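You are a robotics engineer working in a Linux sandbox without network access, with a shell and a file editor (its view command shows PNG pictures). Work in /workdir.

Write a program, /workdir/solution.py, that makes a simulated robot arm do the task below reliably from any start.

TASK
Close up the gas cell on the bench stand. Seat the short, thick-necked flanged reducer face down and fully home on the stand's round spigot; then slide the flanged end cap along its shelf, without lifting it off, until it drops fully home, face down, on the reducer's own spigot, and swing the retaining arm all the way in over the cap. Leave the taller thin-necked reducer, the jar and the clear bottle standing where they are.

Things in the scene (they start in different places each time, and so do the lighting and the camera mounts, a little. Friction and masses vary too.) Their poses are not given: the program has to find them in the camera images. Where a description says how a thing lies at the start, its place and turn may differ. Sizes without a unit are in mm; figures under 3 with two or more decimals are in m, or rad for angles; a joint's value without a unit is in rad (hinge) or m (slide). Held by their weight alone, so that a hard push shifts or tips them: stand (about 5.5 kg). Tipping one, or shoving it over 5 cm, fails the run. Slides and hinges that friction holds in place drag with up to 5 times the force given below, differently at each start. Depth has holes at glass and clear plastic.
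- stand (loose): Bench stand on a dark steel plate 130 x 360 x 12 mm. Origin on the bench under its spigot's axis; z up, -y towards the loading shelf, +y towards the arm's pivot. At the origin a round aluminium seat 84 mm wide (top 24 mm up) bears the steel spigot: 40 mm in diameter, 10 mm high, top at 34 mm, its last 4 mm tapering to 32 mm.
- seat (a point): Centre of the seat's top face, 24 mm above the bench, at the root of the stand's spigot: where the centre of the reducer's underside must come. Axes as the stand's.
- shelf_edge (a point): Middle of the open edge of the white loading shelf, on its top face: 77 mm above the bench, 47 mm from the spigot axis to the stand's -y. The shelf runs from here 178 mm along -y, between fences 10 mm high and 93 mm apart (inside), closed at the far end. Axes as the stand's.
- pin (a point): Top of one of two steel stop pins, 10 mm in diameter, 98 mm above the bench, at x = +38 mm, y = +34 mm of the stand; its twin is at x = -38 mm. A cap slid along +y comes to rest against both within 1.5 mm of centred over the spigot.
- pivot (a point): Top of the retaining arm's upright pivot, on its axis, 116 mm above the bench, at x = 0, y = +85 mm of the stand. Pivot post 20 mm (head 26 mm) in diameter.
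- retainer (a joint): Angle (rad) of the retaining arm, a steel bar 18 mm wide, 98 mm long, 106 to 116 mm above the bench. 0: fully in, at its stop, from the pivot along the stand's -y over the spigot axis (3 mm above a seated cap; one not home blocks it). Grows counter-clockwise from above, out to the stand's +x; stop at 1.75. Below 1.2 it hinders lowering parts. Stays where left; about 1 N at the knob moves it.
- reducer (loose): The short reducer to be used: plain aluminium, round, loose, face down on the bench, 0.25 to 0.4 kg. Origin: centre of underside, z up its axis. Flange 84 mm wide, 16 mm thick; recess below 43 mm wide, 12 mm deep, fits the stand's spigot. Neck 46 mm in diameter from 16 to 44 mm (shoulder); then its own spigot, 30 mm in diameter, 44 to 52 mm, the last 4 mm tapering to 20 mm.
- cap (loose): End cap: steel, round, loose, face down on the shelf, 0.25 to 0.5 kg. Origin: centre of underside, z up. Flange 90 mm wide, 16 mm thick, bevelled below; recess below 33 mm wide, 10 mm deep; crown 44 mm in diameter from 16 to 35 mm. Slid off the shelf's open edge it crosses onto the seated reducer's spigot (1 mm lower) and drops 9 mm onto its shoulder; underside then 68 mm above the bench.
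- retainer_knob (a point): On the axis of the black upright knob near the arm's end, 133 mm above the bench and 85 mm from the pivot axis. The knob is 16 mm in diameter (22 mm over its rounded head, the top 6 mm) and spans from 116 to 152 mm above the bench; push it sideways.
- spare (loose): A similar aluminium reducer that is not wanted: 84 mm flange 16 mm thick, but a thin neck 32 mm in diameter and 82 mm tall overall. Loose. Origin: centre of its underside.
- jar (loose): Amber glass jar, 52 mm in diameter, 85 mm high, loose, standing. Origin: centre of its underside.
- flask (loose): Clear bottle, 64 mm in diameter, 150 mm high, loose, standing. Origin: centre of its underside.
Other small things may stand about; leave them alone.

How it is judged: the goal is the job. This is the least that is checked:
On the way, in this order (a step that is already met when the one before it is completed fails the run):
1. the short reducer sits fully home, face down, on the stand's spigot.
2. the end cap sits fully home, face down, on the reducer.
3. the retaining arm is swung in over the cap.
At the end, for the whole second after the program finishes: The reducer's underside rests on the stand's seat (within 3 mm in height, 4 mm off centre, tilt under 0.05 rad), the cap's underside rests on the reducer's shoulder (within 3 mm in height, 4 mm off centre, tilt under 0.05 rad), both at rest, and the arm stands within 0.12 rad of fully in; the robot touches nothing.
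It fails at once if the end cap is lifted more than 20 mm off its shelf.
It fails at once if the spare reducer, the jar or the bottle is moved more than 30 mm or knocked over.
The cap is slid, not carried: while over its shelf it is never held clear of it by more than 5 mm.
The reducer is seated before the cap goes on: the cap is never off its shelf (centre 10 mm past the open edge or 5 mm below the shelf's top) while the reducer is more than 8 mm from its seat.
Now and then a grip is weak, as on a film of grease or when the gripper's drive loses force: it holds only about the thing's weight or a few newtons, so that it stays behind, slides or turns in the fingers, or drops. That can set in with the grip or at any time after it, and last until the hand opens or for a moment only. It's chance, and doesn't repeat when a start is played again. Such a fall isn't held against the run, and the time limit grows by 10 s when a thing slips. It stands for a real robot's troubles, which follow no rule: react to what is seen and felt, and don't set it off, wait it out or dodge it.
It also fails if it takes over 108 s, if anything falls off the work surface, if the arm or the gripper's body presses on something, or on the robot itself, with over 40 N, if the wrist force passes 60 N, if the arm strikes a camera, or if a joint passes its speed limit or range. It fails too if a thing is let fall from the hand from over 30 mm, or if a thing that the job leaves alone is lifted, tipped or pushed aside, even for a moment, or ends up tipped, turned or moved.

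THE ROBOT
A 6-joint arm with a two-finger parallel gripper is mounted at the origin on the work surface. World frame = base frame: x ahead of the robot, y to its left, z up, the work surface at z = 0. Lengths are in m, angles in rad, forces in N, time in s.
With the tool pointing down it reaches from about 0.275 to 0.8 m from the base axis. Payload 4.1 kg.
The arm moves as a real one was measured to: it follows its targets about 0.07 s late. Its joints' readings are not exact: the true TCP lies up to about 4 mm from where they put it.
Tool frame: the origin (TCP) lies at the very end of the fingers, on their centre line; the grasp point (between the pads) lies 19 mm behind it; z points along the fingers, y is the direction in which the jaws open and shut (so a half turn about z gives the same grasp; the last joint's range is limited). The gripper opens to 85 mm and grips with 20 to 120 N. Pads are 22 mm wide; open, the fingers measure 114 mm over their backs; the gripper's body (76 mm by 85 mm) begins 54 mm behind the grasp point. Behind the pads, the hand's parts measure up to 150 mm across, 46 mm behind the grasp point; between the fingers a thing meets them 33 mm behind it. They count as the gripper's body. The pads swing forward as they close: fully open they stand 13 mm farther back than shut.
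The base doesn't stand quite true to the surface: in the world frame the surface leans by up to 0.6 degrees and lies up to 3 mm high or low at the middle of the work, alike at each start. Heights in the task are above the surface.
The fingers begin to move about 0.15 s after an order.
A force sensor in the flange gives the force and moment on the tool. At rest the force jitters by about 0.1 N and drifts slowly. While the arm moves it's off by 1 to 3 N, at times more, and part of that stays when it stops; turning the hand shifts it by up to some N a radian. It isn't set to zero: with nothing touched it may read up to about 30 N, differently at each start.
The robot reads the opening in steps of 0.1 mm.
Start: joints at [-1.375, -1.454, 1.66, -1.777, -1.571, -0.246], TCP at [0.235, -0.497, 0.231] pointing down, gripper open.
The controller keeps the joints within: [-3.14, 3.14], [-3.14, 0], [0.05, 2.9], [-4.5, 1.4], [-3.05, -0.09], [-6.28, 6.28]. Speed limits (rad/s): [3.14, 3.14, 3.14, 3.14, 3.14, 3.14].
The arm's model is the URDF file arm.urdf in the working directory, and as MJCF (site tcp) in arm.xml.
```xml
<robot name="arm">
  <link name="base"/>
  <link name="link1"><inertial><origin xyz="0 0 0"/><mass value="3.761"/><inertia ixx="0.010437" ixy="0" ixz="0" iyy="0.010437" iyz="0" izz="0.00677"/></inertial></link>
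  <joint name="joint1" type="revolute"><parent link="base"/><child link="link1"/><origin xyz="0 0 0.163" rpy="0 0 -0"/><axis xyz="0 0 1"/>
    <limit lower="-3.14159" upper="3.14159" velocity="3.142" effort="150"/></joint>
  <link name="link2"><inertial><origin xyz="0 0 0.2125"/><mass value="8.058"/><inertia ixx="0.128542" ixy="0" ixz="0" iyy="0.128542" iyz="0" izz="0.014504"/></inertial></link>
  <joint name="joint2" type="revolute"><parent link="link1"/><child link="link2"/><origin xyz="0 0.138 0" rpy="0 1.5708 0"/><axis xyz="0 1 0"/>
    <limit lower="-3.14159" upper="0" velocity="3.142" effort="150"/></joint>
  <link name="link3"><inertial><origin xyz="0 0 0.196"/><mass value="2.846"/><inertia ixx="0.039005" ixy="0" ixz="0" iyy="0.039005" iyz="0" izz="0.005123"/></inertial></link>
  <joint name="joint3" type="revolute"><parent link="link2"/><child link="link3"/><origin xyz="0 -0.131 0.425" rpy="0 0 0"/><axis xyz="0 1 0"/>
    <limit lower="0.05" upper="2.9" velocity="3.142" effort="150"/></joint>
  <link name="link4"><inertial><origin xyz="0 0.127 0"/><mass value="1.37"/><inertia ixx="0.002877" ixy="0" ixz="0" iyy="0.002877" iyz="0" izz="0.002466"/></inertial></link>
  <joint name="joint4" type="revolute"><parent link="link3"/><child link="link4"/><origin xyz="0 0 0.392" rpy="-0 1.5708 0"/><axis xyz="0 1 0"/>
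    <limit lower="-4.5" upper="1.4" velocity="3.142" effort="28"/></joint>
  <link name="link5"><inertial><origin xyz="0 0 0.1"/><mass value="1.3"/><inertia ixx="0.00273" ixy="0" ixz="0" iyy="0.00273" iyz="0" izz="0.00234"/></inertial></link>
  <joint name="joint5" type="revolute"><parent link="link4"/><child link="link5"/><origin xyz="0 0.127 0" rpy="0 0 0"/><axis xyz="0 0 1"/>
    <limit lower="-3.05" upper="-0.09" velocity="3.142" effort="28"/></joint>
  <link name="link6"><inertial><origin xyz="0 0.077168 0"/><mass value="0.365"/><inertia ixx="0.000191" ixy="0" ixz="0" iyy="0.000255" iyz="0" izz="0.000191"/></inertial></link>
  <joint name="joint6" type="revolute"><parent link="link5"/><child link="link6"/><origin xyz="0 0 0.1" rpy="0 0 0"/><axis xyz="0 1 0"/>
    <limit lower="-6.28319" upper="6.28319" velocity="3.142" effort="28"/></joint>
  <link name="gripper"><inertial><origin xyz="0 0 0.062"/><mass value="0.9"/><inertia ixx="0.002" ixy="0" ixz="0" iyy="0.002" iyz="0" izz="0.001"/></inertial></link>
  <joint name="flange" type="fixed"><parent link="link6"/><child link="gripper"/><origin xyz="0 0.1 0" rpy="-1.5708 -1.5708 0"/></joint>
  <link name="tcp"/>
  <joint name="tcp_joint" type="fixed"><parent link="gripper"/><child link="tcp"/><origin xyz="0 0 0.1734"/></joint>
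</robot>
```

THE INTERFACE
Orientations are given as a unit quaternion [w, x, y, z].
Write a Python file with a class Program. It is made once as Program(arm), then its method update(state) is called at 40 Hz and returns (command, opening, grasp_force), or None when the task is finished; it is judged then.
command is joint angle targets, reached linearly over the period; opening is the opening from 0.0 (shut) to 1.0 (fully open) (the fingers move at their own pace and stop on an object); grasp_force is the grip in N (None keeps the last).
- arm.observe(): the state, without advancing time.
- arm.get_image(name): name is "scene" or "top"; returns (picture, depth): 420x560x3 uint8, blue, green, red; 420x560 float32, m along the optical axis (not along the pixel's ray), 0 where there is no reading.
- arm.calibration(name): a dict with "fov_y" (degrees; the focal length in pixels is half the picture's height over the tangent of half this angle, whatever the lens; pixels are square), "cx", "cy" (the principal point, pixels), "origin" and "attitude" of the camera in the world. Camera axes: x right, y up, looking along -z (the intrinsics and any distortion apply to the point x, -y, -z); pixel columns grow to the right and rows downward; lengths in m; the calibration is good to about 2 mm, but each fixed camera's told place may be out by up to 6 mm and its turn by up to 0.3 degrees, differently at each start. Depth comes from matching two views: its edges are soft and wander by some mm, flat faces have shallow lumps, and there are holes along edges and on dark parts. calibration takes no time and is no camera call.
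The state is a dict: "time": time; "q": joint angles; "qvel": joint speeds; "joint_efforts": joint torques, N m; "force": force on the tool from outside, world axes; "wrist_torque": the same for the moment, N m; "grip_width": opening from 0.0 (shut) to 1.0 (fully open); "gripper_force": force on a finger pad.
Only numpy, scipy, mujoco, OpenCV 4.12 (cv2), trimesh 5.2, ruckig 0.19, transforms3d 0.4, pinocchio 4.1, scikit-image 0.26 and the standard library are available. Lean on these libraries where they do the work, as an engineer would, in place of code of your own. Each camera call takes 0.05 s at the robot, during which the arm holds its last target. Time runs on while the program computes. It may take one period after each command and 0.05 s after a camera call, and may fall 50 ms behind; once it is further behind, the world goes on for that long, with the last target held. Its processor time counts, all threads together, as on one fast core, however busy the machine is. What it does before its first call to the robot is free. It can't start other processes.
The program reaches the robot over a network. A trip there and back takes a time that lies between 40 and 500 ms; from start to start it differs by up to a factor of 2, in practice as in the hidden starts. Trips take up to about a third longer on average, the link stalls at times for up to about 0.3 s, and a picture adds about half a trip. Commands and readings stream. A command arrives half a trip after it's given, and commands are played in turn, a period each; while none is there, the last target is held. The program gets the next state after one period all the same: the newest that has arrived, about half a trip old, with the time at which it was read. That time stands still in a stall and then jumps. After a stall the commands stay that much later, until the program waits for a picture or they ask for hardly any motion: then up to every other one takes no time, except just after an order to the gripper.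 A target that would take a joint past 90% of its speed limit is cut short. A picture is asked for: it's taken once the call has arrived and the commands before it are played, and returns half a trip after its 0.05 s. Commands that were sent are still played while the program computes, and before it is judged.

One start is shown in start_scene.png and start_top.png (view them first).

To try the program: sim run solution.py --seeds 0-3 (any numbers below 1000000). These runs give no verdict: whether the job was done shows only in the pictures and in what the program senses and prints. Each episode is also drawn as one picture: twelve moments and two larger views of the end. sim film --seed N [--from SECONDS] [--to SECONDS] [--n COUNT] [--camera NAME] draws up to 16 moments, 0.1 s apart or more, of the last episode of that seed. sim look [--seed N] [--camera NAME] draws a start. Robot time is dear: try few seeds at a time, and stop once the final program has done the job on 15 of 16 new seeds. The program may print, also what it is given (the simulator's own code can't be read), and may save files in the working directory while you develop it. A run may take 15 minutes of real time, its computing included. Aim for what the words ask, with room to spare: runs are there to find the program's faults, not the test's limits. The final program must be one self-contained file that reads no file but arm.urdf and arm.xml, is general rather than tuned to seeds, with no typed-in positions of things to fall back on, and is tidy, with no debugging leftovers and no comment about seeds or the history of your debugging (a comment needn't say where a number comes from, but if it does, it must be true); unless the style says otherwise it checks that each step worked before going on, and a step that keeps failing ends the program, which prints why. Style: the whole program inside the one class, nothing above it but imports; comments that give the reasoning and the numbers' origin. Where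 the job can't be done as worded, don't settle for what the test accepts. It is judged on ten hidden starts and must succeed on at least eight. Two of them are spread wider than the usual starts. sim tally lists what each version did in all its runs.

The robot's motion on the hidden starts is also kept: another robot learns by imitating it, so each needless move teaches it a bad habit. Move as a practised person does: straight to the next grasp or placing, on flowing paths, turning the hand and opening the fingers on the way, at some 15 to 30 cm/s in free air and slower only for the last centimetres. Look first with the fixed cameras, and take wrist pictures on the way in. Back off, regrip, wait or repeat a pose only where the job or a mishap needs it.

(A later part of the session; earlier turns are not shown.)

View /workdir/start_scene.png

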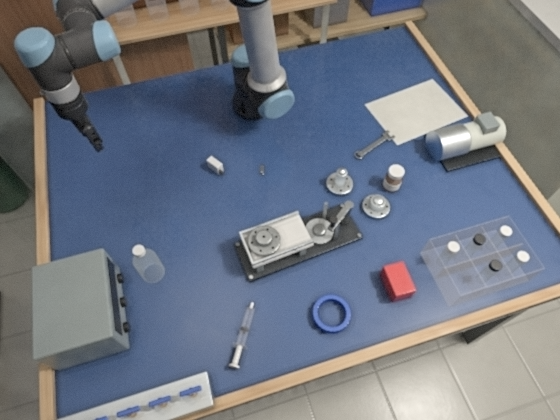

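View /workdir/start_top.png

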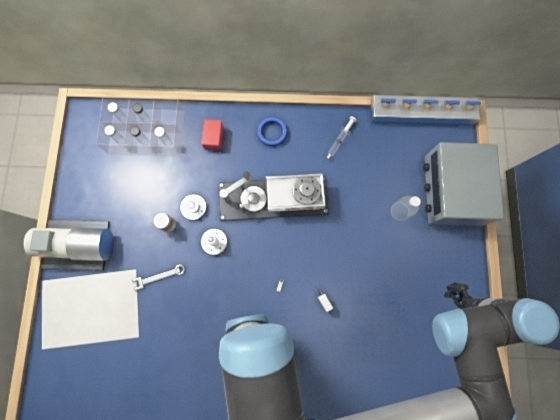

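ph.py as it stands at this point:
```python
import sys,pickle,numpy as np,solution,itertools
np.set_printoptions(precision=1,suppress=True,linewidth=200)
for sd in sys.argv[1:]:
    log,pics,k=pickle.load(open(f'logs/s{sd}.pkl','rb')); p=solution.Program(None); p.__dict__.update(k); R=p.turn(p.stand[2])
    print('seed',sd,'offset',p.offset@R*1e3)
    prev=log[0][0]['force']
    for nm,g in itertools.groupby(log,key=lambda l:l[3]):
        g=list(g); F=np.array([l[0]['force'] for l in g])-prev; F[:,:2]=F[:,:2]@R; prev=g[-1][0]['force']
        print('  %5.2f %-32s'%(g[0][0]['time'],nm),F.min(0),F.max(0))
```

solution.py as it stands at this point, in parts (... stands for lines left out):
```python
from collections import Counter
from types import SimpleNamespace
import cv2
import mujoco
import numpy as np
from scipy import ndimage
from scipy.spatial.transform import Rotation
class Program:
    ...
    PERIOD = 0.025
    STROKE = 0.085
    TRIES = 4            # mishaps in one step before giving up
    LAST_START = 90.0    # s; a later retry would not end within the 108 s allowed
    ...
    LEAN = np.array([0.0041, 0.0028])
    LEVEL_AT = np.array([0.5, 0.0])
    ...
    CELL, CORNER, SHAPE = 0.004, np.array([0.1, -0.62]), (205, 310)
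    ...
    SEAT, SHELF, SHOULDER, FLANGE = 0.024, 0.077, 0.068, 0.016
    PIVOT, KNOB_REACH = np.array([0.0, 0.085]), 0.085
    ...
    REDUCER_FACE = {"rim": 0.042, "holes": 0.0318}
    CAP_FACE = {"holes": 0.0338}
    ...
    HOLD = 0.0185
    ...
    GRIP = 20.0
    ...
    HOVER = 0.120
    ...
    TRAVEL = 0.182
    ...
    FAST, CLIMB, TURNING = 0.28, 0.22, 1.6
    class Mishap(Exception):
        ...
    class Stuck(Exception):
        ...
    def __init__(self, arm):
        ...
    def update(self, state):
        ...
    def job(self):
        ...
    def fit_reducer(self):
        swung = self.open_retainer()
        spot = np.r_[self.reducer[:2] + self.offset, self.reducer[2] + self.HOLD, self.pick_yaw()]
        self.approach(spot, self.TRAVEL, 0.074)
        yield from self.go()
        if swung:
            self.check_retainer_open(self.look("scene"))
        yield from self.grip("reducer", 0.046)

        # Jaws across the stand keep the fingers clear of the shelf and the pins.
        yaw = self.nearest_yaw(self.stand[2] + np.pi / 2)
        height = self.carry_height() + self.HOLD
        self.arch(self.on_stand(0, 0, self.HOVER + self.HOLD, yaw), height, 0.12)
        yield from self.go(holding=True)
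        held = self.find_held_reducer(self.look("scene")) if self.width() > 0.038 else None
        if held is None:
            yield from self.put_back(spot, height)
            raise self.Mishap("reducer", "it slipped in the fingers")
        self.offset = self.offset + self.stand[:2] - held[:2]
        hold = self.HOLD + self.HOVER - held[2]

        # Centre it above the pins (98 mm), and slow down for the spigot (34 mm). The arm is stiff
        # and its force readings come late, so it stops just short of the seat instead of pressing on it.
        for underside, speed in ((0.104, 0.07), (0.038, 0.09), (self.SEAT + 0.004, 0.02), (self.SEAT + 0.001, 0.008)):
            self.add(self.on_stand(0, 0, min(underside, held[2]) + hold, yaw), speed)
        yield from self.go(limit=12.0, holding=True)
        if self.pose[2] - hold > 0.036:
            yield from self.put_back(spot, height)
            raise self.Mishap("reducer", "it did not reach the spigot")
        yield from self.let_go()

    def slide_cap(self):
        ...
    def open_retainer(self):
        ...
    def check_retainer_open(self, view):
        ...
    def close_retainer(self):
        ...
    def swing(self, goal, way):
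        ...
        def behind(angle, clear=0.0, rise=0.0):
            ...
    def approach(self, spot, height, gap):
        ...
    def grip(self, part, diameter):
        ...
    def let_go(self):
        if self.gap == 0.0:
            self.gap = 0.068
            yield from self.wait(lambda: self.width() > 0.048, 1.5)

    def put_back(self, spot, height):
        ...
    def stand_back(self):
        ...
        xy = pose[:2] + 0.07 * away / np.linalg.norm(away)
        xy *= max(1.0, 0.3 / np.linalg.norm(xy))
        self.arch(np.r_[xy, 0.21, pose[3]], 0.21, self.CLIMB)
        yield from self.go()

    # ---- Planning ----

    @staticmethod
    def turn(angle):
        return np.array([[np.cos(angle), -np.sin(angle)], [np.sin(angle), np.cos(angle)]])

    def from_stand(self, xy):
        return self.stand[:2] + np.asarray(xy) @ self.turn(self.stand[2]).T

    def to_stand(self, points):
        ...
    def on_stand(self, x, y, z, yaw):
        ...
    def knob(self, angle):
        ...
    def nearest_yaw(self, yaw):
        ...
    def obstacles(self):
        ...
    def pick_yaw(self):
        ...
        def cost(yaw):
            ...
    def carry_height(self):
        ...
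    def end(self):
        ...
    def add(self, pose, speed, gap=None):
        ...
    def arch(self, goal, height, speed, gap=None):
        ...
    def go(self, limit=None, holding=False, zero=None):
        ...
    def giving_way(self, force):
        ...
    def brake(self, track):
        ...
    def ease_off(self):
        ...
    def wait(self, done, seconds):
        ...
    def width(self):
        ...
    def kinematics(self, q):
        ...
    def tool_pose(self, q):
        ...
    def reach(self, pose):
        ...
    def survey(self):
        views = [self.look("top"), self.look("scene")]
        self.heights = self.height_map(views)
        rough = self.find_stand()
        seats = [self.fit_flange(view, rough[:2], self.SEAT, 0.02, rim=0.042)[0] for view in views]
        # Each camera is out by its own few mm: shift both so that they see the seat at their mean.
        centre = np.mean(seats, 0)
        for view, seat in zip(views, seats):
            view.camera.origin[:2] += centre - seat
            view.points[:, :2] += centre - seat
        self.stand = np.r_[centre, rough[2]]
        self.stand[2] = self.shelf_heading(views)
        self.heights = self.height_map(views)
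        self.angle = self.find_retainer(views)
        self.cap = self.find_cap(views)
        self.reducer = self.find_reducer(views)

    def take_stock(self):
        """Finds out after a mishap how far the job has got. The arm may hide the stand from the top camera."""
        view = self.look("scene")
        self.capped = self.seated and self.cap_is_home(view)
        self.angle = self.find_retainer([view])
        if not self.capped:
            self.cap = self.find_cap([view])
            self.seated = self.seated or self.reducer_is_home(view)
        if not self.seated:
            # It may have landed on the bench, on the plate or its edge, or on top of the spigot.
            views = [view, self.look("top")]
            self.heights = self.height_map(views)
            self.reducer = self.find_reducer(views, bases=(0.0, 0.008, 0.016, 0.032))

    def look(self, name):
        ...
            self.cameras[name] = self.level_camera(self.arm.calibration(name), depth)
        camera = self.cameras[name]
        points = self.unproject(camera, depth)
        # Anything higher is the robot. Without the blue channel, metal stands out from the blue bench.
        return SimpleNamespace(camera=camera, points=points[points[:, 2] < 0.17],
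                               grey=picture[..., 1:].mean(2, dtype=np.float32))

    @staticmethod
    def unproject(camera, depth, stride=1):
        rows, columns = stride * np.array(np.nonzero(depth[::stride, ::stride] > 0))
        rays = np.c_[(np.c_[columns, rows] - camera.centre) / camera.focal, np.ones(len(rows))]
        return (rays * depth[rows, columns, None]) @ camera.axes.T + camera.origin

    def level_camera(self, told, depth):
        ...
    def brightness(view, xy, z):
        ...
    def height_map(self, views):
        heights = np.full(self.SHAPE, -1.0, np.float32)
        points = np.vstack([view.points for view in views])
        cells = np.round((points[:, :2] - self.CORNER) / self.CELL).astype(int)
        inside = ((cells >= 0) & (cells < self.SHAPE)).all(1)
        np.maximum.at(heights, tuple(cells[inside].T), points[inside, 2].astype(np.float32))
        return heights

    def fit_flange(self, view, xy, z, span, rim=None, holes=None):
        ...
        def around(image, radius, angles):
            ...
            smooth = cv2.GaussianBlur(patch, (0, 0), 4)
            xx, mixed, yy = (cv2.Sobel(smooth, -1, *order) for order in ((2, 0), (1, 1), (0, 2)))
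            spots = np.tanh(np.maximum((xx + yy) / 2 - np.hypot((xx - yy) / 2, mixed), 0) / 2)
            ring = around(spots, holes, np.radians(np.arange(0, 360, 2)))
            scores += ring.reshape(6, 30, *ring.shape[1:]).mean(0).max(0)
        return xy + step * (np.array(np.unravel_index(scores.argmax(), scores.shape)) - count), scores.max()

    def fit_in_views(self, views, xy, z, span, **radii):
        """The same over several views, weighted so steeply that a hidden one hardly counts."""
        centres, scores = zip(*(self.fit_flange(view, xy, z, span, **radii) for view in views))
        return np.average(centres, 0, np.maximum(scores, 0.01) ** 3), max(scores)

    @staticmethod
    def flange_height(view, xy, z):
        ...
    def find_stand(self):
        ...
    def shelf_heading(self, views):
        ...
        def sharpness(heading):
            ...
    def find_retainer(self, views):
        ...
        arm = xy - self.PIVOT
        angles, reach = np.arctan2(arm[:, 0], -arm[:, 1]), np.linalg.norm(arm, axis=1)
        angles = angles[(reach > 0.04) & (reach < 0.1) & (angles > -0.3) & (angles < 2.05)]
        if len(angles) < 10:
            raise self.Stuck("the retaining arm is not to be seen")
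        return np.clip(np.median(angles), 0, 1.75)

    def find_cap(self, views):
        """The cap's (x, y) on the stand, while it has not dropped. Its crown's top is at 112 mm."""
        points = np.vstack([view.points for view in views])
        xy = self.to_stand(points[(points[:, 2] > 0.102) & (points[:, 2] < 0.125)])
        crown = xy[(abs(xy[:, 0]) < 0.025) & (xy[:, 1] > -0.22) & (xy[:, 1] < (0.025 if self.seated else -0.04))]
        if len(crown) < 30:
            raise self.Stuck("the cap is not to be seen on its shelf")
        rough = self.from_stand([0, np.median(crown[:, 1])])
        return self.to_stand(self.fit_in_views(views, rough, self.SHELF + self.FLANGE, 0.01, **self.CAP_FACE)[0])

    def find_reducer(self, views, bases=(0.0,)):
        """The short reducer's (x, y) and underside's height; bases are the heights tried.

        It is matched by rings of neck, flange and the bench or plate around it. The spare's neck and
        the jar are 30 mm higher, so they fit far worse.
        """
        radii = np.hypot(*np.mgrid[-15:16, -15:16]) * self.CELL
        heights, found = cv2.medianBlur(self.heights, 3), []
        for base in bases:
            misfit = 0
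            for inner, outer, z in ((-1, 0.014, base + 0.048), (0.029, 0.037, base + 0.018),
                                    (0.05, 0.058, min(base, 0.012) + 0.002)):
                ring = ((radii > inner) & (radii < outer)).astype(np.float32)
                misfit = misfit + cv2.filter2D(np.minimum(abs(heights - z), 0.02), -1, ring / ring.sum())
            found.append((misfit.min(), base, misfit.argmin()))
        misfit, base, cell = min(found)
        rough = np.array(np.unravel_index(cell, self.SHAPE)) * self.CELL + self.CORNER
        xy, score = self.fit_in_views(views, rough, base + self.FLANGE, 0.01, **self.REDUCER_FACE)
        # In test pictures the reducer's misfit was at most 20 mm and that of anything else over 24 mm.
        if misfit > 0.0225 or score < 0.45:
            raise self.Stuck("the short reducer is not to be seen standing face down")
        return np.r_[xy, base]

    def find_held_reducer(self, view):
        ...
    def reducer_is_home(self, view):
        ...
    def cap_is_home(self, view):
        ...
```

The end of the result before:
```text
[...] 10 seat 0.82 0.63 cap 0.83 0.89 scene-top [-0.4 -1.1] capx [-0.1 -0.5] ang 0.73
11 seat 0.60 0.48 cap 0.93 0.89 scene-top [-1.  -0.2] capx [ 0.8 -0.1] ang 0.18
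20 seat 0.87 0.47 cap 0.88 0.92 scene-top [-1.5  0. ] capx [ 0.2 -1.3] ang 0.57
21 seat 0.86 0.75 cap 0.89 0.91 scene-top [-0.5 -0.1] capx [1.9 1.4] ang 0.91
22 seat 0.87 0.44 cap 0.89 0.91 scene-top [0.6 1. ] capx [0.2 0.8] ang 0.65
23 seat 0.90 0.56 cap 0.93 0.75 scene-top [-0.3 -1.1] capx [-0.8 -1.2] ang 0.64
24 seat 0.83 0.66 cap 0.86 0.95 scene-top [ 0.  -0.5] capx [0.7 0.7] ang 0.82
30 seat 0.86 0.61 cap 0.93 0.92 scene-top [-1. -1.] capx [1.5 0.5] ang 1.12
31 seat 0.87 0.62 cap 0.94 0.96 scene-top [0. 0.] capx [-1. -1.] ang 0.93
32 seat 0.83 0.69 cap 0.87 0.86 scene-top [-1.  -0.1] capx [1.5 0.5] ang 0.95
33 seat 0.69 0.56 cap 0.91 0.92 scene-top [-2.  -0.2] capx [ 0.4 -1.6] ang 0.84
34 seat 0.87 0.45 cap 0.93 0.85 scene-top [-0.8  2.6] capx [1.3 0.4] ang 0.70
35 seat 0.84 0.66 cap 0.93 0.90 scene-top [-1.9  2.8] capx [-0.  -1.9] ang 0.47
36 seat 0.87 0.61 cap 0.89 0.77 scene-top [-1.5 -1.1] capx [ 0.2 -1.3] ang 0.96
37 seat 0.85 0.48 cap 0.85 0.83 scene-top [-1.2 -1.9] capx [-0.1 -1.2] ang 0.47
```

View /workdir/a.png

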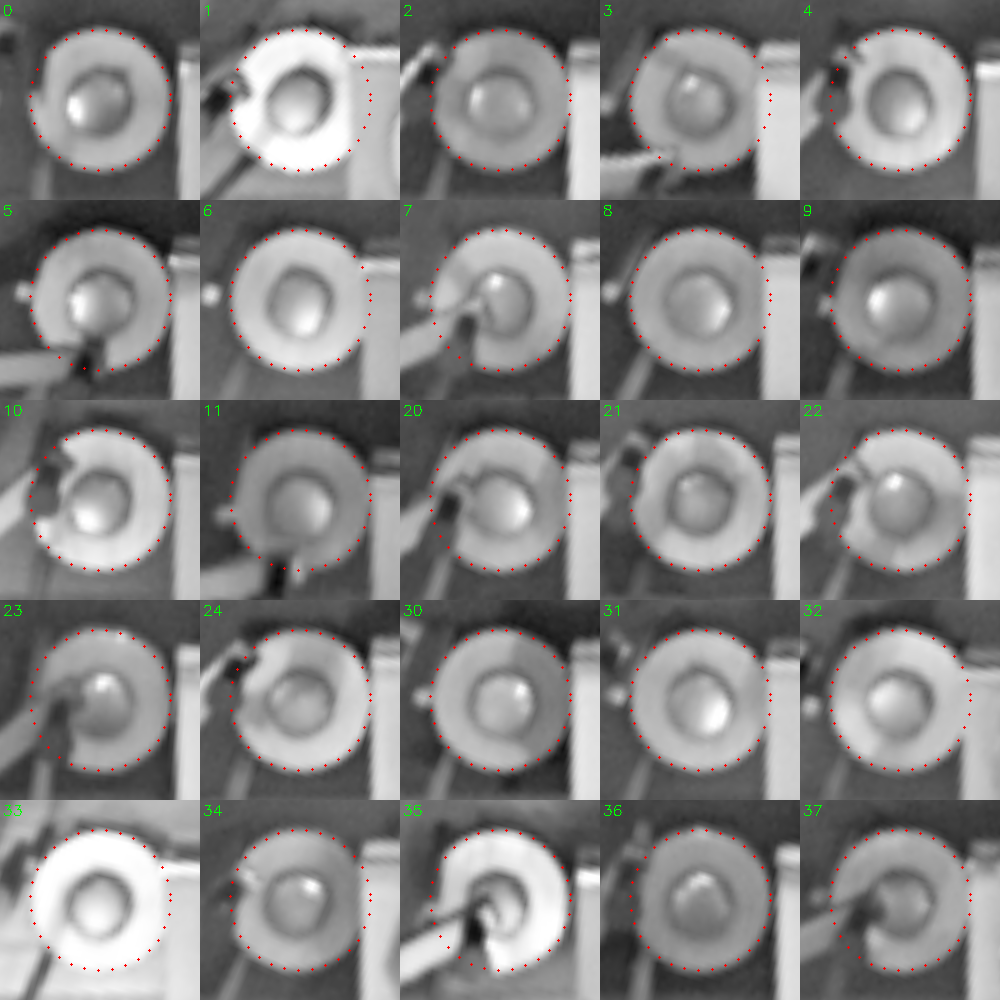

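```bash
cd /workdir; python3 - <<'E'
s=open('solution.py').read()
def rep(a,b):
    global s
    assert s.count(a)==1,(a,s.count(a)); s=s.replace(a,b)
rep("""        self.cap = self.find_cap(views)
        self.reducer = self.find_reducer(views)
""","""        self.reducer = self.find_reducer(views)
        by_top, by_scene = (self.find_cap([view]) for view in views)
        self.cap = (by_top + by_scene) / 2
        # The arm hides part of the seat from the scene camera, so the cap gets an equal say in its shift.
        views[1].camera.origin[:2] += self.turn(self.stand[2]) @ (self.cap - by_scene)
""".replace("The arm hides","The retaining arm can hide").replace("so the cap gets an equal say in its shift.","so the cap has a say in its shift too."))
rep("""    def find_cap(self, views):""","""    def find_cap(self, view):""")
rep("""        points = np.vstack([view.points for view in views])
        xy = self.to_stand(points[(points[:, 2] > 0.102) & (points[:, 2] < 0.125)])""","""        xy = self.to_stand(view.points[(view.points[:, 2] > 0.102) & (view.points[:, 2] < 0.125)])""")
rep("len(crown) < 30","len(crown) < 20")
rep("self.fit_in_views(views, rough, self.SHELF + self.FLANGE, 0.01, **self.CAP_FACE)","self.fit_flange(view, rough, self.SHELF + self.FLANGE, 0.012, **self.CAP_FACE)")
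rep("self.find_cap([view]) for","self.find_cap(view) for")
rep("self.cap = self.find_cap([view])","self.cap = self.find_cap(view)")
i=s.index("    def fit_in_views"); j=s.index("    @staticmethod\n    def flange_height"); s=s[:i]+s[j:]
rep("""        xy, score = self.fit_in_views(views, rough, base + self.FLANGE, 0.01, **self.REDUCER_FACE)
""","""        fits = [self.fit_flange(view, rough, base + self.FLANGE, 0.012, **self.REDUCER_FACE) for view in views]
        centres, scores = zip(*fits)
""")
rep("""misfit > 0.0225 or score < 0.45""","""misfit > 0.0225 or max(scores) < 0.45""")
rep("        return np.r_[xy, base]","""        # Steep weights, so that a view in which it is hidden hardly counts.
        return np.r_[np.average(centres, 0, np.maximum(scores, 0.01) ** 3), base]""")
rep("""            self.gap = 0.068
            yield from self.wait(lambda: self.width() > 0.048, 1.5)""","""            self.gap = 0.068
            # Fingers that have shut on nothing can open on the way.
            if self.width() > 0.015:
                yield from self.wait(lambda: self.width() > 0.048, 1.5)""")
rep("""        for underside, speed in ((0.104, 0.07), (0.038, 0.09), (self.SEAT + 0.004, 0.02), (self.SEAT + 0.001, 0.008)):
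""","""        stages = (0.104, 0.07), (0.038, 0.09), (self.SEAT + 0.004, 0.02), (self.SEAT + 0.0013, 0.008)
        for underside, speed in stages:
""")
rep("self.on_stand(0, 0, min(underside, held[2]) + hold, yaw)","self.on_stand(0, 0, underside + hold, yaw)")
open('solution.py','w').write(s)
E
cat > v10.py <<'E'
import pickle,numpy as np,solution
from types import SimpleNamespace as NS
np.set_printoptions(precision=1,suppress=True,linewidth=220)
for sd in list(range(12))+list(range(20,25))+list(range(30,38)):
    log,pics,k=pickle.load(open(f'logs/s{sd}.pkl','rb')); P={x[0]:x for x in pics[:2]}
    p=solution.Program(NS(get_image=lambda n:P[n][2],calibration=lambda n:P[n][3])); p.survey(); o=[sd,p.cap*1e3,p.reducer*1e3]; r=p.reducer
    p.take_stock(); o+=[(p.reducer-r)*1e3,p.seated]
    P['scene']=pics[-3]; o.append(p.reducer_is_home(p.look('scene')) if sd not in(22,23) else None); P['scene']=pics[-2]; o.append(p.cap_is_home(p.look('scene')))
    print(*o)
E
python3 v10.py; awk 'length>120' solution.py; cat solution.py
```

```text
0 [   0.5 -157.1] [596.5 141.    0. ] [-0.3 -0.3  0. ] False True True
1 [   0.4 -121.4] [547.5 295.3   0. ] [0.  0.3 0. ] False True True
2 [   0.1 -161.2] [661.8 208.6   0. ] [ 0.2 -0.4  0. ] False True True
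3 [   0.2 -141.8] [489.8 264.8   0. ] [-0. -0.  0.] False True True
4 [   0.6 -122.7] [584.4 292.5   0. ] [-0.  0.  0.] False True True
5 [  -0.1 -146.9] [596.8 322.5   0. ] [-0.1  0.2  0. ] False True True
6 [   0.2 -130.4] [428.   49.3   0. ] [0.2 0.  0. ] False True True
7 [   0.5 -172.2] [420.7 196.5   0. ] [0.2 0.1 0. ] False True True
8 [  -0.1 -145.2] [584.9 231.9   0. ] [-0.  0.  0.] False True True
9 [   0.2 -119.4] [375.9 243.8   0. ] [0.2 0.5 0. ] False True True
10 [  -0.3 -128.9] [405.7 263.3   0. ] [-0.   0.1  0. ] False True True
11 [   0.3 -168. ] [586.  253.5   0. ] [0.2 0.  0. ] False True True
20 [  -0.8 -165.4] [416.2 198.    0. ] [0.2 0.  0. ] False True True
21 [   1.5 -146.1] [590.  407.9   0. ] [0. 0. 0.] False True True
22 [   0.7 -119.2] [504.6 227.9   0. ] [-0.  -0.1  0. ] False None True
23 [  -0.9 -147. ] [645.6 256.8   0. ] [0.2 0.4 0. ] False None True
24 [   0.7 -118.2] [381.9 395.7   0. ] [0.4 0.4 0. ] False True True
30 [   1.  -152.4] [556.4 148.4   0. ] [0.1 0.1 0. ] False True True
31 [  -1.  -168.3] [511.4 211.    0. ] [-0.  -0.1  0. ] False True True
32 [   1.  -112.4] [615.3 324.8   0. ] [0.2 0.  0. ] False True True
33 [  -0.5 -125.4] [452.1  94.8   0. ] [0.2 0.  0. ] False True True
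34 [   0.8 -116.3] [516.6 241.5   0. ] [ 0.1 -0.2  0. ] False True True
35 [  -1.  -138.2] [613.5 316.5   0. ] [ 0.2 -0.7  0. ] False True True
36 [  -0.7 -138.2] [616.8 223.2   0. ] [0.2 0.2 0. ] False True True
37 [  -0.7 -111.9] [503.8  77.1   0. ] [0.3 0.1 0. ] False True True
from collections import Counter
from types import SimpleNamespace

import cv2
import mujoco
import numpy as np
from scipy import ndimage
from scipy.spatial.transform import Rotation


class Program:
    """Closes the gas cell: arm out of the way, reducer on, cap slid on, arm in.

    A pose is (x, y, height above the bench, yaw of the tool's x axis), the tool pointing down.
    The cameras and the arm together are out by more than the 4 mm that the reducer has between
    the pins and the shelf, so no close fit rests on an absolute position: the held reducer is
    measured against the seat by the same camera, and the cap is moved by its distance from the seat.
    A picture stops the arm, so pictures are taken where it stands anyway, mostly while the fingers move.
    Sizes are from the task's description unless a comment says otherwise.
    """

    PERIOD = 0.025
    STROKE = 0.085
    TRIES = 4            # mishaps in one step before giving up
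    LAST_START = 90.0    # s; a later retry would not end within the 108 s allowed

    # The bench's slope in the base frame and a place where it lies at z = 0: the mean of planes
    # fitted to both cameras' depth over a dozen starts, in which the cameras' own errors average out.
    LEAN = np.array([0.0041, 0.0028])
    LEVEL_AT = np.array([0.5, 0.0])

    # The height map covers the bench within reach, in cells a little larger than a pixel.
    CELL, CORNER, SHAPE = 0.004, np.array([0.1, -0.62]), (205, 310)

    # Heights above the bench of the seat, the shelf and a seated cap's underside; both flanges' thickness.
    SEAT, SHELF, SHOULDER, FLANGE = 0.024, 0.077, 0.068, 0.016
    PIVOT, KNOB_REACH = np.array([0.0, 0.085]), 0.085
    # Radii to look for on the flanges; those of the bolt circles were measured in pictures.
    # The cap's rim is no guide: it is now lighter, now darker than the shelf.
    REDUCER_FACE = {"rim": 0.042, "holes": 0.0318}
    CAP_FACE = {"holes": 0.0338}

    # TCP above a part's underside when it is gripped. Half open, the pads stand a few mm back,
    # which leaves them clear of the flange even with the arm's 4 mm of error.
    HOLD = 0.0185
    # Four times the heavier part's weight. Any more only raises the force at which a jammed part gives.
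    GRIP = 20.0
    # The held reducer's underside while it is measured: 22 mm over the pins, in case it has slid.
    HOVER = 0.120
    # TCP height in travel: 30 mm over the bottle and the knob, the tallest things on the way.
    TRAVEL = 0.182
    # Speeds in m/s on the level and in the rise and fall of a move; the hand's turning in rad/s.
    FAST, CLIMB, TURNING = 0.28, 0.22, 1.6

    class Mishap(Exception):
        """A step did not work; another look and another try may mend it."""

    class Stuck(Exception):
        """The job cannot go on."""

    def __init__(self, arm):
        self.arm = arm
        self.model = mujoco.MjModel.from_xml_path("arm.xml")
        self.data = mujoco.MjData(self.model)
        self.cameras = {}
        self.forces = []
        self.legs = []
        self.state = self.q = self.pose = None    # last reading; last joint and tool targets
        self.stand = self.angle = self.cap = self.reducer = self.heights = None    # set by survey()
        self.gap = self.STROKE
        self.offset = np.zeros(2)    # added to a place seen by the cameras to get the arm's target
        self.seated = self.capped = False
        self.script = self.job()

    def update(self, state):
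        self.state = state
        self.forces.append(np.array(state["force"]))
        try:
            next(self.script)
        except StopIteration:
            return None
        except self.Stuck as reason:
            print("Stopped:", reason)
            return None
        return self.q.copy(), self.gap / self.STROKE, self.GRIP

    # ---- The job. Steps are generators that yield once per control period. ----

    def job(self):
        self.q = np.array(self.state["q"], float)
        self.pose = self.tool_pose(self.q)
        self.survey()
        mishaps = Counter()
        while True:
            try:
                if not self.seated:
                    yield from self.fit_reducer()
                if not self.capped:
                    yield from self.slide_cap()
                yield from self.close_retainer()
                print("Done: reducer and cap are home and the arm is in.")
                return
            except self.Mishap as mishap:
                step, what = mishap.args
                print(f"{step}: {what}")
                mishaps[step] += 1
                yield from self.let_go()
                yield from self.stand_back()
                if mishaps[step] >= self.TRIES or self.state["time"] > self.LAST_START:
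                    raise self.Stuck(f"the step with the {step} keeps failing ({what})")
                self.take_stock()

    def fit_reducer(self):
        swung = self.open_retainer()
        spot = np.r_[self.reducer[:2] + self.offset, self.reducer[2] + self.HOLD, self.pick_yaw()]
        self.approach(spot, self.TRAVEL, 0.074)
        yield from self.go()
        if swung:
            self.check_retainer_open(self.look("scene"))
        yield from self.grip("reducer", 0.046)

        # Jaws across the stand keep the fingers clear of the shelf and the pins.
        yaw = self.nearest_yaw(self.stand[2] + np.pi / 2)
        height = self.carry_height() + self.HOLD
        self.arch(self.on_stand(0, 0, self.HOVER + self.HOLD, yaw), height, 0.12)
        yield from self.go(holding=True)
        held = self.find_held_reducer(self.look("scene")) if self.width() > 0.038 else None
        if held is None:
            yield from self.put_back(spot, height)
            raise self.Mishap("reducer", "it slipped in the fingers")
        self.offset = self.offset + self.stand[:2] - held[:2]
        hold = self.HOLD + self.HOVER - held[2]

        # Centre it above the pins (98 mm), and slow down for the spigot (34 mm). The arm is stiff
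        # and its force readings come late, so it stops just short of the seat instead of pressing on it.
        stages = (0.104, 0.07), (0.038, 0.09), (self.SEAT + 0.004, 0.02), (self.SEAT + 0.0013, 0.008)
        for underside, speed in stages:
            self.add(self.on_stand(0, 0, underside + hold, yaw), speed)
        yield from self.go(limit=12.0, holding=True)
        if self.pose[2] - hold > 0.036:
            yield from self.put_back(spot, height)
            raise self.Mishap("reducer", "it did not reach the spigot")
        yield from self.let_go()

    def slide_cap(self):
        """Slides the cap by its crown. Merely pushed, it can nose down at the shelf's edge and catch the spigot."""
        swung = self.open_retainer()
        yaw = self.nearest_yaw(self.stand[2] + np.pi / 2)
        x, y = self.cap
        z = self.SHELF + self.HOLD
        self.approach(self.on_stand(x, y, z, yaw), self.TRAVEL if swung else 0.125, 0.068)
        yield from self.go()
        zero = np.median(self.forces[-8:], 0)
        if swung or not self.seated:
            view = self.look("scene")
            self.check_retainer_open(view)
            self.seated = self.seated or self.reducer_is_home(view)
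            if not self.seated:
                raise self.Mishap("reducer", "it is not home on the stand")
        yield from self.grip("cap", 0.044)

        # The cap clears the shelf 2 mm before the axis and meets the pins 1.5 mm after it.
        for stop, speed in ((-0.014, 0.11), (-0.003, 0.03), (0.0008, 0.012)):
            if stop > y:
                self.add(self.on_stand(0, stop, z, yaw), speed)
        yield from self.go(limit=22.0, holding=True, zero=zero)
        yield from self.let_go()
        self.capped = self.cap_is_home(self.look("scene"))
        if not self.capped:
            raise self.Mishap("cap", "it is not home on the reducer")

    def open_retainer(self):
        """Queues the push that takes the arm well past 1.2 rad, if it is in the way."""
        if self.angle > 1.24:
            return False
        behind = self.swing(1.42, way=1)
        self.add(behind(1.42, clear=0.008, rise=0.008), 0.08)
        return True

    def check_retainer_open(self, view):
        self.angle = self.find_retainer([view])
        if self.angle < 1.17:
            raise self.Mishap("retaining arm", "it did not swing out")

    def close_retainer(self):
        # The last 8 mm are slow, and end 1 mm past the stop to be sure of reaching it.
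        behind = self.swing(0.085, way=-1)
        self.add(behind(0.02), 0.025)
        self.add(behind(-0.012), 0.008)
        yield from self.go(limit=15.0)
        self.add(self.pose + behind(0.0, clear=0.008, rise=0.008) - behind(0.0), 0.08)
        yield from self.stand_back()
        self.angle = self.find_retainer([self.look("scene")])
        if self.angle > 0.08:
            raise self.Mishap("retaining arm", "it is not fully in")

    def swing(self, goal, way):
        """Queues a push on the knob along its arc, with the sides of the nearly shut fingers.

        way is 1 for out and -1 for in. Returns the hand's pose as a function of the arm's angle.
        """
        start = self.angle
        yaw = self.nearest_yaw(self.stand[2] + start)

        def behind(angle, clear=0.0, rise=0.0):
            # Half a pad (11 mm) plus the knob's head (11 mm), less 1 mm that it sinks into the 10 mm gap.
            xy = self.knob(angle) - way * (0.021 + clear) * self.turn(angle)[:, 0]
            return self.on_stand(*xy, 0.127 + rise, yaw + angle - start)

        self.arch(behind(start, clear=0.015), self.TRAVEL, 0.14, gap=0.010)
        self.add(behind(start), 0.07)
        for angle in np.linspace(start, goal, 20)[1:]:
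            self.add(behind(angle), 0.11)
        self.angle = goal
        return behind

    def approach(self, spot, height, gap):
        """Queues the way to a grasp. The fingers start 0.15 s late, so they get their order as the arm brakes."""
        self.arch(spot + [0, 0, 0.015, 0], height, 0.2, gap)
        self.add(spot, 0.08)
        self.add(spot, 0.08, gap=0.0)

    def grip(self, part, diameter):
        yield from self.wait(lambda: self.state["gripper_force"] > 0.6 * self.GRIP, 1.2)
        if abs(self.width() - diameter) > 0.006:
            raise self.Mishap(part, "the fingers did not close on it")

    def let_go(self):
        if self.gap == 0.0:
            self.gap = 0.068
            # Fingers that have shut on nothing can open on the way.
            if self.width() > 0.015:
                yield from self.wait(lambda: self.width() > 0.048, 1.5)

    def put_back(self, spot, height):
        """Sets a badly held reducer down where it was picked up, so that opening the hand never drops it."""
        yield from self.wait(lambda: self.width() < 0.015, 0.4)
        if self.width() > 0.015:
            # It can have slid by at most the 34 mm from the fingertips to its top.
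            self.arch(spot + [0, 0, 0.036, 0], height + 0.03, 0.1)
            yield from self.go()
            self.add(spot, 0.008)
            yield from self.go(limit=5.0)

    def stand_back(self):
        """Lifts the hand and draws it back a little, out of the scene camera's view of what was under it."""
        pose = self.end()
        away = pose[:2] - self.cameras["scene"].origin[:2]
        xy = pose[:2] + 0.07 * away / np.linalg.norm(away)
        xy *= max(1.0, 0.3 / np.linalg.norm(xy))
        self.arch(np.r_[xy, 0.21, pose[3]], 0.21, self.CLIMB)
        yield from self.go()

    # ---- Planning ----

    @staticmethod
    def turn(angle):
        return np.array([[np.cos(angle), -np.sin(angle)], [np.sin(angle), np.cos(angle)]])

    def from_stand(self, xy):
        return self.stand[:2] + np.asarray(xy) @ self.turn(self.stand[2]).T

    def to_stand(self, points):
        return (points[..., :2] - self.stand[:2]) @ self.turn(self.stand[2])

    def on_stand(self, x, y, z, yaw):
        return np.r_[self.from_stand([x, y]) + self.offset, z, yaw]

    def knob(self, angle):
        return self.PIVOT - self.KNOB_REACH * self.turn(angle)[:, 1]

    def nearest_yaw(self, yaw):
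        return yaw + np.pi * np.round((self.end()[3] - yaw) / np.pi)

    def obstacles(self):
        """Points (x, y, height) that stand higher than the fingertips will come, the reducer excepted."""
        heights = cv2.medianBlur(self.heights, 3)
        tall = heights > self.reducer[2] + 0.03
        points = np.c_[np.argwhere(tall) * self.CELL + self.CORNER, heights[tall]]
        # The retaining arm may have been swung since the map was made, so it is put in from its model.
        points = points[(np.linalg.norm(self.to_stand(points) - self.PIVOT, axis=1) > 0.11) | (points[:, 2] < 0.1)]
        bar = self.from_stand(np.linspace(self.PIVOT, self.knob(self.angle), 8))
        points = np.vstack([points, np.c_[bar, [0.116] * 7 + [0.152]]])
        return points[np.linalg.norm(points[:, :2] - self.reducer[:2], axis=1) > 0.045]

    def pick_yaw(self):
        """The neck is round: take the yaw with the least turning that leaves 20 mm around the open hand."""
        near = self.obstacles()[:, :2] - self.reducer[:2]
        near = near[np.linalg.norm(near, axis=1) < 0.11]
        now, then = self.end()[3], self.nearest_yaw(self.stand[2] + np.pi / 2)
< truncated lines 316-418 >
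...tart < seconds:
            yield

    def width(self):
        return self.state["grip_width"] * self.STROKE

    def kinematics(self, q):
        self.data.qpos[:] = q
        mujoco.mj_kinematics(self.model, self.data)
        mujoco.mj_comPos(self.model, self.data)
        site = self.data.site("tcp")
        return site.xpos, site.xmat.reshape(3, 3)

    def tool_pose(self, q):
        place, axes = self.kinematics(q)
        height = place[2] - self.LEAN @ (place[:2] - self.LEVEL_AT)
        return np.r_[place[:2], height, np.arctan2(axes[1, 0], axes[0, 0])]

    def reach(self, pose):
        """Sets the joint targets for a pose, square to the bench, by Newton steps from the last targets."""
        self.pose = np.array(pose)
        place = np.r_[pose[:2], pose[2] + self.LEAN @ (self.pose[:2] - self.LEVEL_AT)]
        lean = Rotation.from_rotvec([self.LEAN[1], -self.LEAN[0], 0])
        axes = (lean * Rotation.from_euler("xz", [np.pi, pose[3]])).as_matrix()
        jacobian = np.zeros((6, 6))
        for _ in range(3):
            now, now_axes = self.kinematics(self.q)
            mujoco.mj_jacSite(self.model, self.data, jacobian[:3], jacobian[3:], self.model.site("tcp").id)
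            error = np.r_[place - now, 0.5 * np.cross(now_axes.T, axes.T).sum(0)]
            self.q = self.q + np.linalg.solve(jacobian, error)

    # ---- Seeing. Depth finds things and gives heights; the sharper picture gives their exact place. ----

    def survey(self):
        views = [self.look("top"), self.look("scene")]
        self.heights = self.height_map(views)
        rough = self.find_stand()
        seats = [self.fit_flange(view, rough[:2], self.SEAT, 0.02, rim=0.042)[0] for view in views]
        # Each camera is out by its own few mm: shift both so that they see the seat at their mean.
        centre = np.mean(seats, 0)
        for view, seat in zip(views, seats):
            view.camera.origin[:2] += centre - seat
            view.points[:, :2] += centre - seat
        self.stand = np.r_[centre, rough[2]]
        self.stand[2] = self.shelf_heading(views)
        self.heights = self.height_map(views)
        self.angle = self.find_retainer(views)
        self.reducer = self.find_reducer(views)
        by_top, by_scene = (self.find_cap(view) for view in views)
        self.cap = (by_top + by_scene) / 2
        # The retaining arm can hide part of the seat from the scene camera, so the cap has a say in its shift too.
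        views[1].camera.origin[:2] += self.turn(self.stand[2]) @ (self.cap - by_scene)

    def take_stock(self):
        """Finds out after a mishap how far the job has got. The arm may hide the stand from the top camera."""
        view = self.look("scene")
        self.capped = self.seated and self.cap_is_home(view)
        self.angle = self.find_retainer([view])
        if not self.capped:
            self.cap = self.find_cap(view)
            self.seated = self.seated or self.reducer_is_home(view)
        if not self.seated:
            # It may have landed on the bench, on the plate or its edge, or on top of the spigot.
            views = [view, self.look("top")]
            self.heights = self.height_map(views)
            self.reducer = self.find_reducer(views, bases=(0.0, 0.008, 0.016, 0.032))

    def look(self, name):
        picture, depth = self.arm.get_image(name)
        if name not in self.cameras:
            self.cameras[name] = self.level_camera(self.arm.calibration(name), depth)
        camera = self.cameras[name]
        points = self.unproject(camera, depth)
        # Anything higher is the robot. Without the blue channel, metal stands out from the blue bench.
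        return SimpleNamespace(camera=camera, points=points[points[:, 2] < 0.17],
                               grey=picture[..., 1:].mean(2, dtype=np.float32))

    @staticmethod
    def unproject(camera, depth, stride=1):
        rows, columns = stride * np.array(np.nonzero(depth[::stride, ::stride] > 0))
        rays = np.c_[(np.c_[columns, rows] - camera.centre) / camera.focal, np.ones(len(rows))]
        return (rays * depth[rows, columns, None]) @ camera.axes.T + camera.origin

    def level_camera(self, told, depth):
        """The camera's pose over the bench: the plane it sees corrects the told tilt and height."""
        camera = SimpleNamespace(
            axes=Rotation.from_quat(np.roll(told["attitude"], -1)).as_matrix() * [1, -1, -1],
            origin=np.array(told["origin"], float), centre=np.array([told["cx"], told["cy"]]),
            focal=depth.shape[0] / 2 / np.tan(np.radians(told["fov_y"]) / 2))
        points = self.unproject(camera, depth, 3)
        points = points[(abs(points - [0.45, 0, 0]) < [0.35, 0.55, 0.03]).all(1)]
        design, plane = np.c_[points[:, :2], np.ones(len(points))], np.array([0, 0, np.median(points[:, 2])])
        for band in (0.015, 0.008, 0.005, 0.005):
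            keep = abs(points[:, 2] - design @ plane) < band
            plane = np.linalg.lstsq(design[keep], points[keep, 2], rcond=None)[0]
        height = camera.origin[2] - plane @ np.r_[camera.origin[:2], 1]
        camera.axes = Rotation.from_rotvec([-plane[1], plane[0], 0]).as_matrix() @ camera.axes
        camera.origin = np.r_[camera.origin[:2] + self.LEAN * height, height]
        return camera

    @staticmethod
    def brightness(view, xy, z):
        points = np.concatenate([xy, np.full(xy.shape[:-1] + (1,), z)], -1)
        local = (points - view.camera.origin) @ view.camera.axes
        pixels = local[..., :2] / local[..., 2:] * view.camera.focal + view.camera.centre
        return ndimage.map_coordinates(view.grey, [pixels[..., 1], pixels[..., 0]], order=1)

    def height_map(self, views):
        heights = np.full(self.SHAPE, -1.0, np.float32)
        points = np.vstack([view.points for view in views])
        cells = np.round((points[:, :2] - self.CORNER) / self.CELL).astype(int)
        inside = ((cells >= 0) & (cells < self.SHAPE)).all(1)
        np.maximum.at(heights, tuple(cells[inside].T), points[inside, 2].astype(np.float32))
        return heights

    def fit_flange(self, view, xy, z, span, rim=None, holes=None):
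        """Centre, within span of xy, of a level face at height z, and the fit's score.

        rim and holes are the radii of its bright edge and of its six dark bolt holes; each scores up to 1.
        Glare can wash out the holes and a bright background the rim, so a reducer is found by both.
        """
        step = 0.0005
        count = round(span / step)
        half = count + round(0.046 / step)
        patch = self.brightness(view, xy + step * np.moveaxis(np.mgrid[-half:half + 1, -half:half + 1], 0, -1), z)

        def around(image, radius, angles):
            centres = half + radius / step * np.c_[np.cos(angles), np.sin(angles)]
            return np.array([cv2.getRectSubPix(image, (2 * count + 1,) * 2, centre) for centre in centres])

        scores = 0
        if rim:
            angles = np.radians(np.arange(0, 360, 6))
            drop = around(patch, rim - 0.002, angles) - around(patch, rim + 0.002, angles)
            scores += np.tanh(drop / 60).mean(0)
        if holes:
            # The Hessian's smaller eigenvalue is positive in a dark spot, but not along an edge.
            smooth = cv2.GaussianBlur(patch, (0, 0), 4)
            xx, mixed, yy = (cv2.Sobel(smooth, -1, *order) for order in ((2, 0), (1, 1), (0, 2)))
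            spots = np.tanh(np.maximum((xx + yy) / 2 - np.hypot((xx - yy) / 2, mixed), 0) / 2)
            ring = around(spots, holes, np.radians(np.arange(0, 360, 2)))
            scores += ring.reshape(6, 30, *ring.shape[1:]).mean(0).max(0)
        return xy + step * (np.array(np.unravel_index(scores.argmax(), scores.shape)) - count), scores.max()

    @staticmethod
    def flange_height(view, xy, z):
        """Height by depth, good to about 2 mm, of a flange's top face near z; 0 if there is none."""
        points = view.points[abs(view.points[:, 2] - z) < 0.018]
        heights = points[abs(np.linalg.norm(points[:, :2] - xy, axis=1) - 0.033) < 0.006, 2]
        return np.median(heights) if len(heights) >= 30 else 0.0

    def find_stand(self):
        """Rough (x, y, heading): the shelf is the one broad thing at its height, with the plate at one end."""
        level = cv2.medianBlur(((self.heights > 0.06) & (self.heights < 0.13)).astype(np.uint8), 5)
        level = cv2.morphologyEx(level, cv2.MORPH_OPEN, cv2.getStructuringElement(cv2.MORPH_ELLIPSE, (11, 11)))
        count, labels = cv2.connectedComponents(level)
        plate = np.mgrid[-0.05:0.051:0.01, -0.03:0.101:0.01].reshape(2, -1).T
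        found = []
        for label in range(1, count):
            xy = np.argwhere(labels == label) * self.CELL + self.CORNER
            spread, axes = np.linalg.eigh(np.cov(xy.T))
            for along in (axes[:, 1], -axes[:, 1]):
                seat, heading = xy.mean(0) + 0.137 * along, np.arctan2(-along[0], along[1])
                cells = (seat + plate @ self.turn(heading).T - self.CORNER) / self.CELL
                heights = ndimage.map_coordinates(self.heights, cells.T, order=0)
                # With its fences and depth's soft edges the shelf measures about 112 by 178 mm.
                misfit = abs(np.sqrt(12 * spread) - [0.112, 0.178]).sum()
                misfit += 0.1 * np.mean((heights < 0.008) | (heights > 0.045))
                found.append((misfit, *seat, heading))
        if not found or min(found)[0] > 0.09:
            raise self.Stuck("the stand is not to be seen")
        return np.array(min(found)[1:])

    def shelf_heading(self, views):
        """The heading along which averaging the pictures leaves the shelf's fences sharpest."""
        grid = np.moveaxis(np.mgrid[-0.065:0.0651:0.0015, -0.08:0.081:0.008], 0, -1)
        middle = self.from_stand([0, -0.136])

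        def sharpness(heading):
            xy = middle + grid @ self.turn(heading).T
            return sum((np.diff(self.brightness(view, xy, self.SHELF + 0.005).mean(1)) ** 2).sum() for view in views)

        return max(self.stand[2] + np.linspace(-0.09, 0.09, 37), key=sharpness)

    def find_retainer(self, views):
        """The arm's angle: around the pivot only its bar and knob stand higher than a seated cap."""
        # Depth shows their near sides; 0.7% farther from the camera is about their middle.
        points = np.vstack([view.points + 0.007 * (view.points - view.camera.origin) * [1, 1, 0] for view in views])
        points = points[(points[:, 2] > 0.109) & (points[:, 2] < 0.16)]
        xy = self.to_stand(points)
        if self.seated and not self.capped:
            # The crown of a cap that has not dropped is as high as the bar.
            xy = xy[(abs(xy[:, 0]) > 0.03) | (xy[:, 1] > 0.03) | (points[:, 2] > 0.122)]
        arm = xy - self.PIVOT
        angles, reach = np.arctan2(arm[:, 0], -arm[:, 1]), np.linalg.norm(arm, axis=1)
        angles = angles[(reach > 0.04) & (reach < 0.1) & (angles > -0.3) & (angles < 2.05)]
        if len(angles) < 10:
            raise self.Stuck("the retaining arm is not to be seen")
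        return np.clip(np.median(angles), 0, 1.75)

    def find_cap(self, view):
        """The cap's (x, y) on the stand, while it has not dropped. Its crown's top is at 112 mm."""
        xy = self.to_stand(view.points[(view.points[:, 2] > 0.102) & (view.points[:, 2] < 0.125)])
        crown = xy[(abs(xy[:, 0]) < 0.025) & (xy[:, 1] > -0.22) & (xy[:, 1] < (0.025 if self.seated else -0.04))]
        if len(crown) < 20:
            raise self.Stuck("the cap is not to be seen on its shelf")
        rough = self.from_stand([0, np.median(crown[:, 1])])
        return self.to_stand(self.fit_flange(view, rough, self.SHELF + self.FLANGE, 0.012, **self.CAP_FACE)[0])

    def find_reducer(self, views, bases=(0.0,)):
        """The short reducer's (x, y) and underside's height; bases are the heights tried.

        It is matched by rings of neck, flange and the bench or plate around it. The spare's neck and
        the jar are 30 mm higher, so they fit far worse.
        """
        radii = np.hypot(*np.mgrid[-15:16, -15:16]) * self.CELL
        heights, found = cv2.medianBlur(self.heights, 3), []
        for base in bases:
            misfit = 0
            for inner, outer, z in ((-1, 0.014, base + 0.048), (0.029, 0.037, base + 0.018),
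                                    (0.05, 0.058, min(base, 0.012) + 0.002)):
                ring = ((radii > inner) & (radii < outer)).astype(np.float32)
                misfit = misfit + cv2.filter2D(np.minimum(abs(heights - z), 0.02), -1, ring / ring.sum())
            found.append((misfit.min(), base, misfit.argmin()))
        misfit, base, cell = min(found)
        rough = np.array(np.unravel_index(cell, self.SHAPE)) * self.CELL + self.CORNER
        fits = [self.fit_flange(view, rough, base + self.FLANGE, 0.012, **self.REDUCER_FACE) for view in views]
        centres, scores = zip(*fits)
        # In test pictures the reducer's misfit was at most 20 mm and that of anything else over 24 mm.
        if misfit > 0.0225 or max(scores) < 0.45:
            raise self.Stuck("the short reducer is not to be seen standing face down")
        # Steep weights, so that a view in which it is hidden hardly counts.
        return np.r_[np.average(centres, 0, np.maximum(scores, 0.01) ** 3), base]

    def find_held_reducer(self, view):
        """The hovering reducer's (x, y) and underside's height, or None if it hangs badly."""
        top = self.HOVER + self.FLANGE
        # The soft edges of so narrow a face make depth read 3 mm low (measured). The arm knows the
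        # height better than depth does, unless the reducer has clearly slid.
        seen = self.flange_height(view, self.stand[:2], top - 0.006) + 0.003
        if seen < top - 0.005:
            top = seen
        xy, score = self.fit_flange(view, self.stand[:2], top, 0.014, **self.REDUCER_FACE)
        if score < 0.45 or top - self.FLANGE < 0.104:
            return None
        return np.r_[xy, top - self.FLANGE]

    def reducer_is_home(self, view):
        """Caught on the spigot it would stand 6 to 10 mm high and off centre."""
        top = self.SEAT + self.FLANGE
        xy, score = self.fit_flange(view, self.stand[:2], top, 0.012, **self.REDUCER_FACE)
        height = self.flange_height(view, self.stand[:2], top)
        return score > 0.45 and abs(height - top) < 0.005 and np.linalg.norm(xy - self.stand[:2]) < 0.0045

    def cap_is_home(self, view):
        """Not yet dropped it would stand 9 mm high; with its back on the shelf, some mm short of the axis."""
        top = self.SHOULDER + self.FLANGE
        xy, score = self.fit_flange(view, self.stand[:2], top, 0.012, **self.CAP_FACE)
        x, y = self.to_stand(xy)
        height = self.flange_height(view, self.stand[:2], top)
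        return score > 0.33 and abs(height - top) < 0.006 and abs(x) < 0.005 and -0.0035 < y < 0.006
```

```bash
cd /workdir; python3 - <<'E'
s=open('solution.py').read()
for a,b in (("gas cell: arm out of the way, reducer on, cap slid on, arm in.","gas cell: retaining arm out of the way, reducer on, cap slid on, retaining arm in."),
("the arm together are out by","the robot together can be out by"),("takes the arm well past","takes the retaining arm well past"),
("as a function of the arm's angle","as a function of the retaining arm's angle"),('"""The arm\'s angle:','"""The retaining arm\'s angle:'),
("self.go(limit=5.0)","self.go(limit=7.0)"),("home and the arm is in","home and the retaining arm is in"),
("        # In test pictures the reducer's misfit was at most 20 mm and that of anything else over 24 mm.","        # Measured misfits: up to 20 mm for the reducer, even partly hidden; over 24 mm for anything else.")):
    assert s.count(a)==1,a; s=s.replace(a,b)
open('solution.py','w').write(s)
E
sim run solution.py --seeds 100-107
```

```text
seed 100: ran (21.01 s, 0.14 s of it while the program computed)
  peaks (forces smoothed over 0.04 s; joint_speed as a share of its limit): {'wrist_N': 5.41, 'joint_speed': 0.36}
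  printed:
    Done: reducer and cap are home and the retaining arm is in.
seed 101: ran (21.75 s, 0.13 s of it while the program computed)
  peaks (forces smoothed over 0.04 s; joint_speed as a share of its limit): {'wrist_N': 7.44, 'joint_speed': 0.4}
  printed:
    Done: reducer and cap are home and the retaining arm is in.
seed 102: ran (20.87 s, 0.08 s of it while the program computed)
  peaks (forces smoothed over 0.04 s; joint_speed as a share of its limit): {'wrist_N': 8.55, 'joint_speed': 0.36}
  printed:
    Done: reducer and cap are home and the retaining arm is in.
seed 103: ran (21.05 s, 0.16 s of it while the program computed)
  peaks (forces smoothed over 0.04 s; joint_speed as a share of its limit): {'wrist_N': 8.3, 'joint_speed': 0.34}
  printed:
    Done: reducer and cap are home and the retaining arm is in.
seed 104: ran (23.48 s, 0.09 s of it while the program computed)
  peaks (forces smoothed over 0.04 s; joint_speed as a share of its limit): {'wrist_N': 10.45, 'joint_speed': 0.37}
  printed:
    Done: reducer and cap are home and the retaining arm is in.
seed 105: ran (21.24 s, 0.13 s of it while the program computed)
  peaks (forces smoothed over 0.04 s; joint_speed as a share of its limit): {'wrist_N': 8.88, 'joint_speed': 0.45}
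  printed:
    Done: reducer and cap are home and the retaining arm is in.
seed 106: ran (21.1 s, 0.17 s of it while the program computed)
  peaks (forces smoothed over 0.04 s; joint_speed as a share of its limit): {'wrist_N': 7.47, 'joint_speed': 0.36}
  printed:
    Done: reducer and cap are home and the retaining arm is in.
seed 107: ran (21.77 s, 0.09 s of it while the program computed)
  peaks (forces smoothed over 0.04 s; joint_speed as a share of its limit): {'wrist_N': 7.68, 'joint_speed': 0.38}
  printed:
    Done: reducer and cap are home and the retaining arm is in.
seed 100 drawn, picture: /workdir/pics/film_48_100.png
seed 101 drawn, picture: /workdir/pics/film_48_101.png
seed 102 drawn, picture: /workdir/pics/film_48_102.png
seed 103 drawn, picture: /workdir/pics/film_48_103.png
seed 104 drawn, picture: /workdir/pics/film_48_104.png
seed 105 drawn, picture: /workdir/pics/film_48_105.png
seed 106 drawn, picture: /workdir/pics/film_48_106.png
seed 107 drawn, picture: /workdir/pics/film_48_107.png
8 run
```

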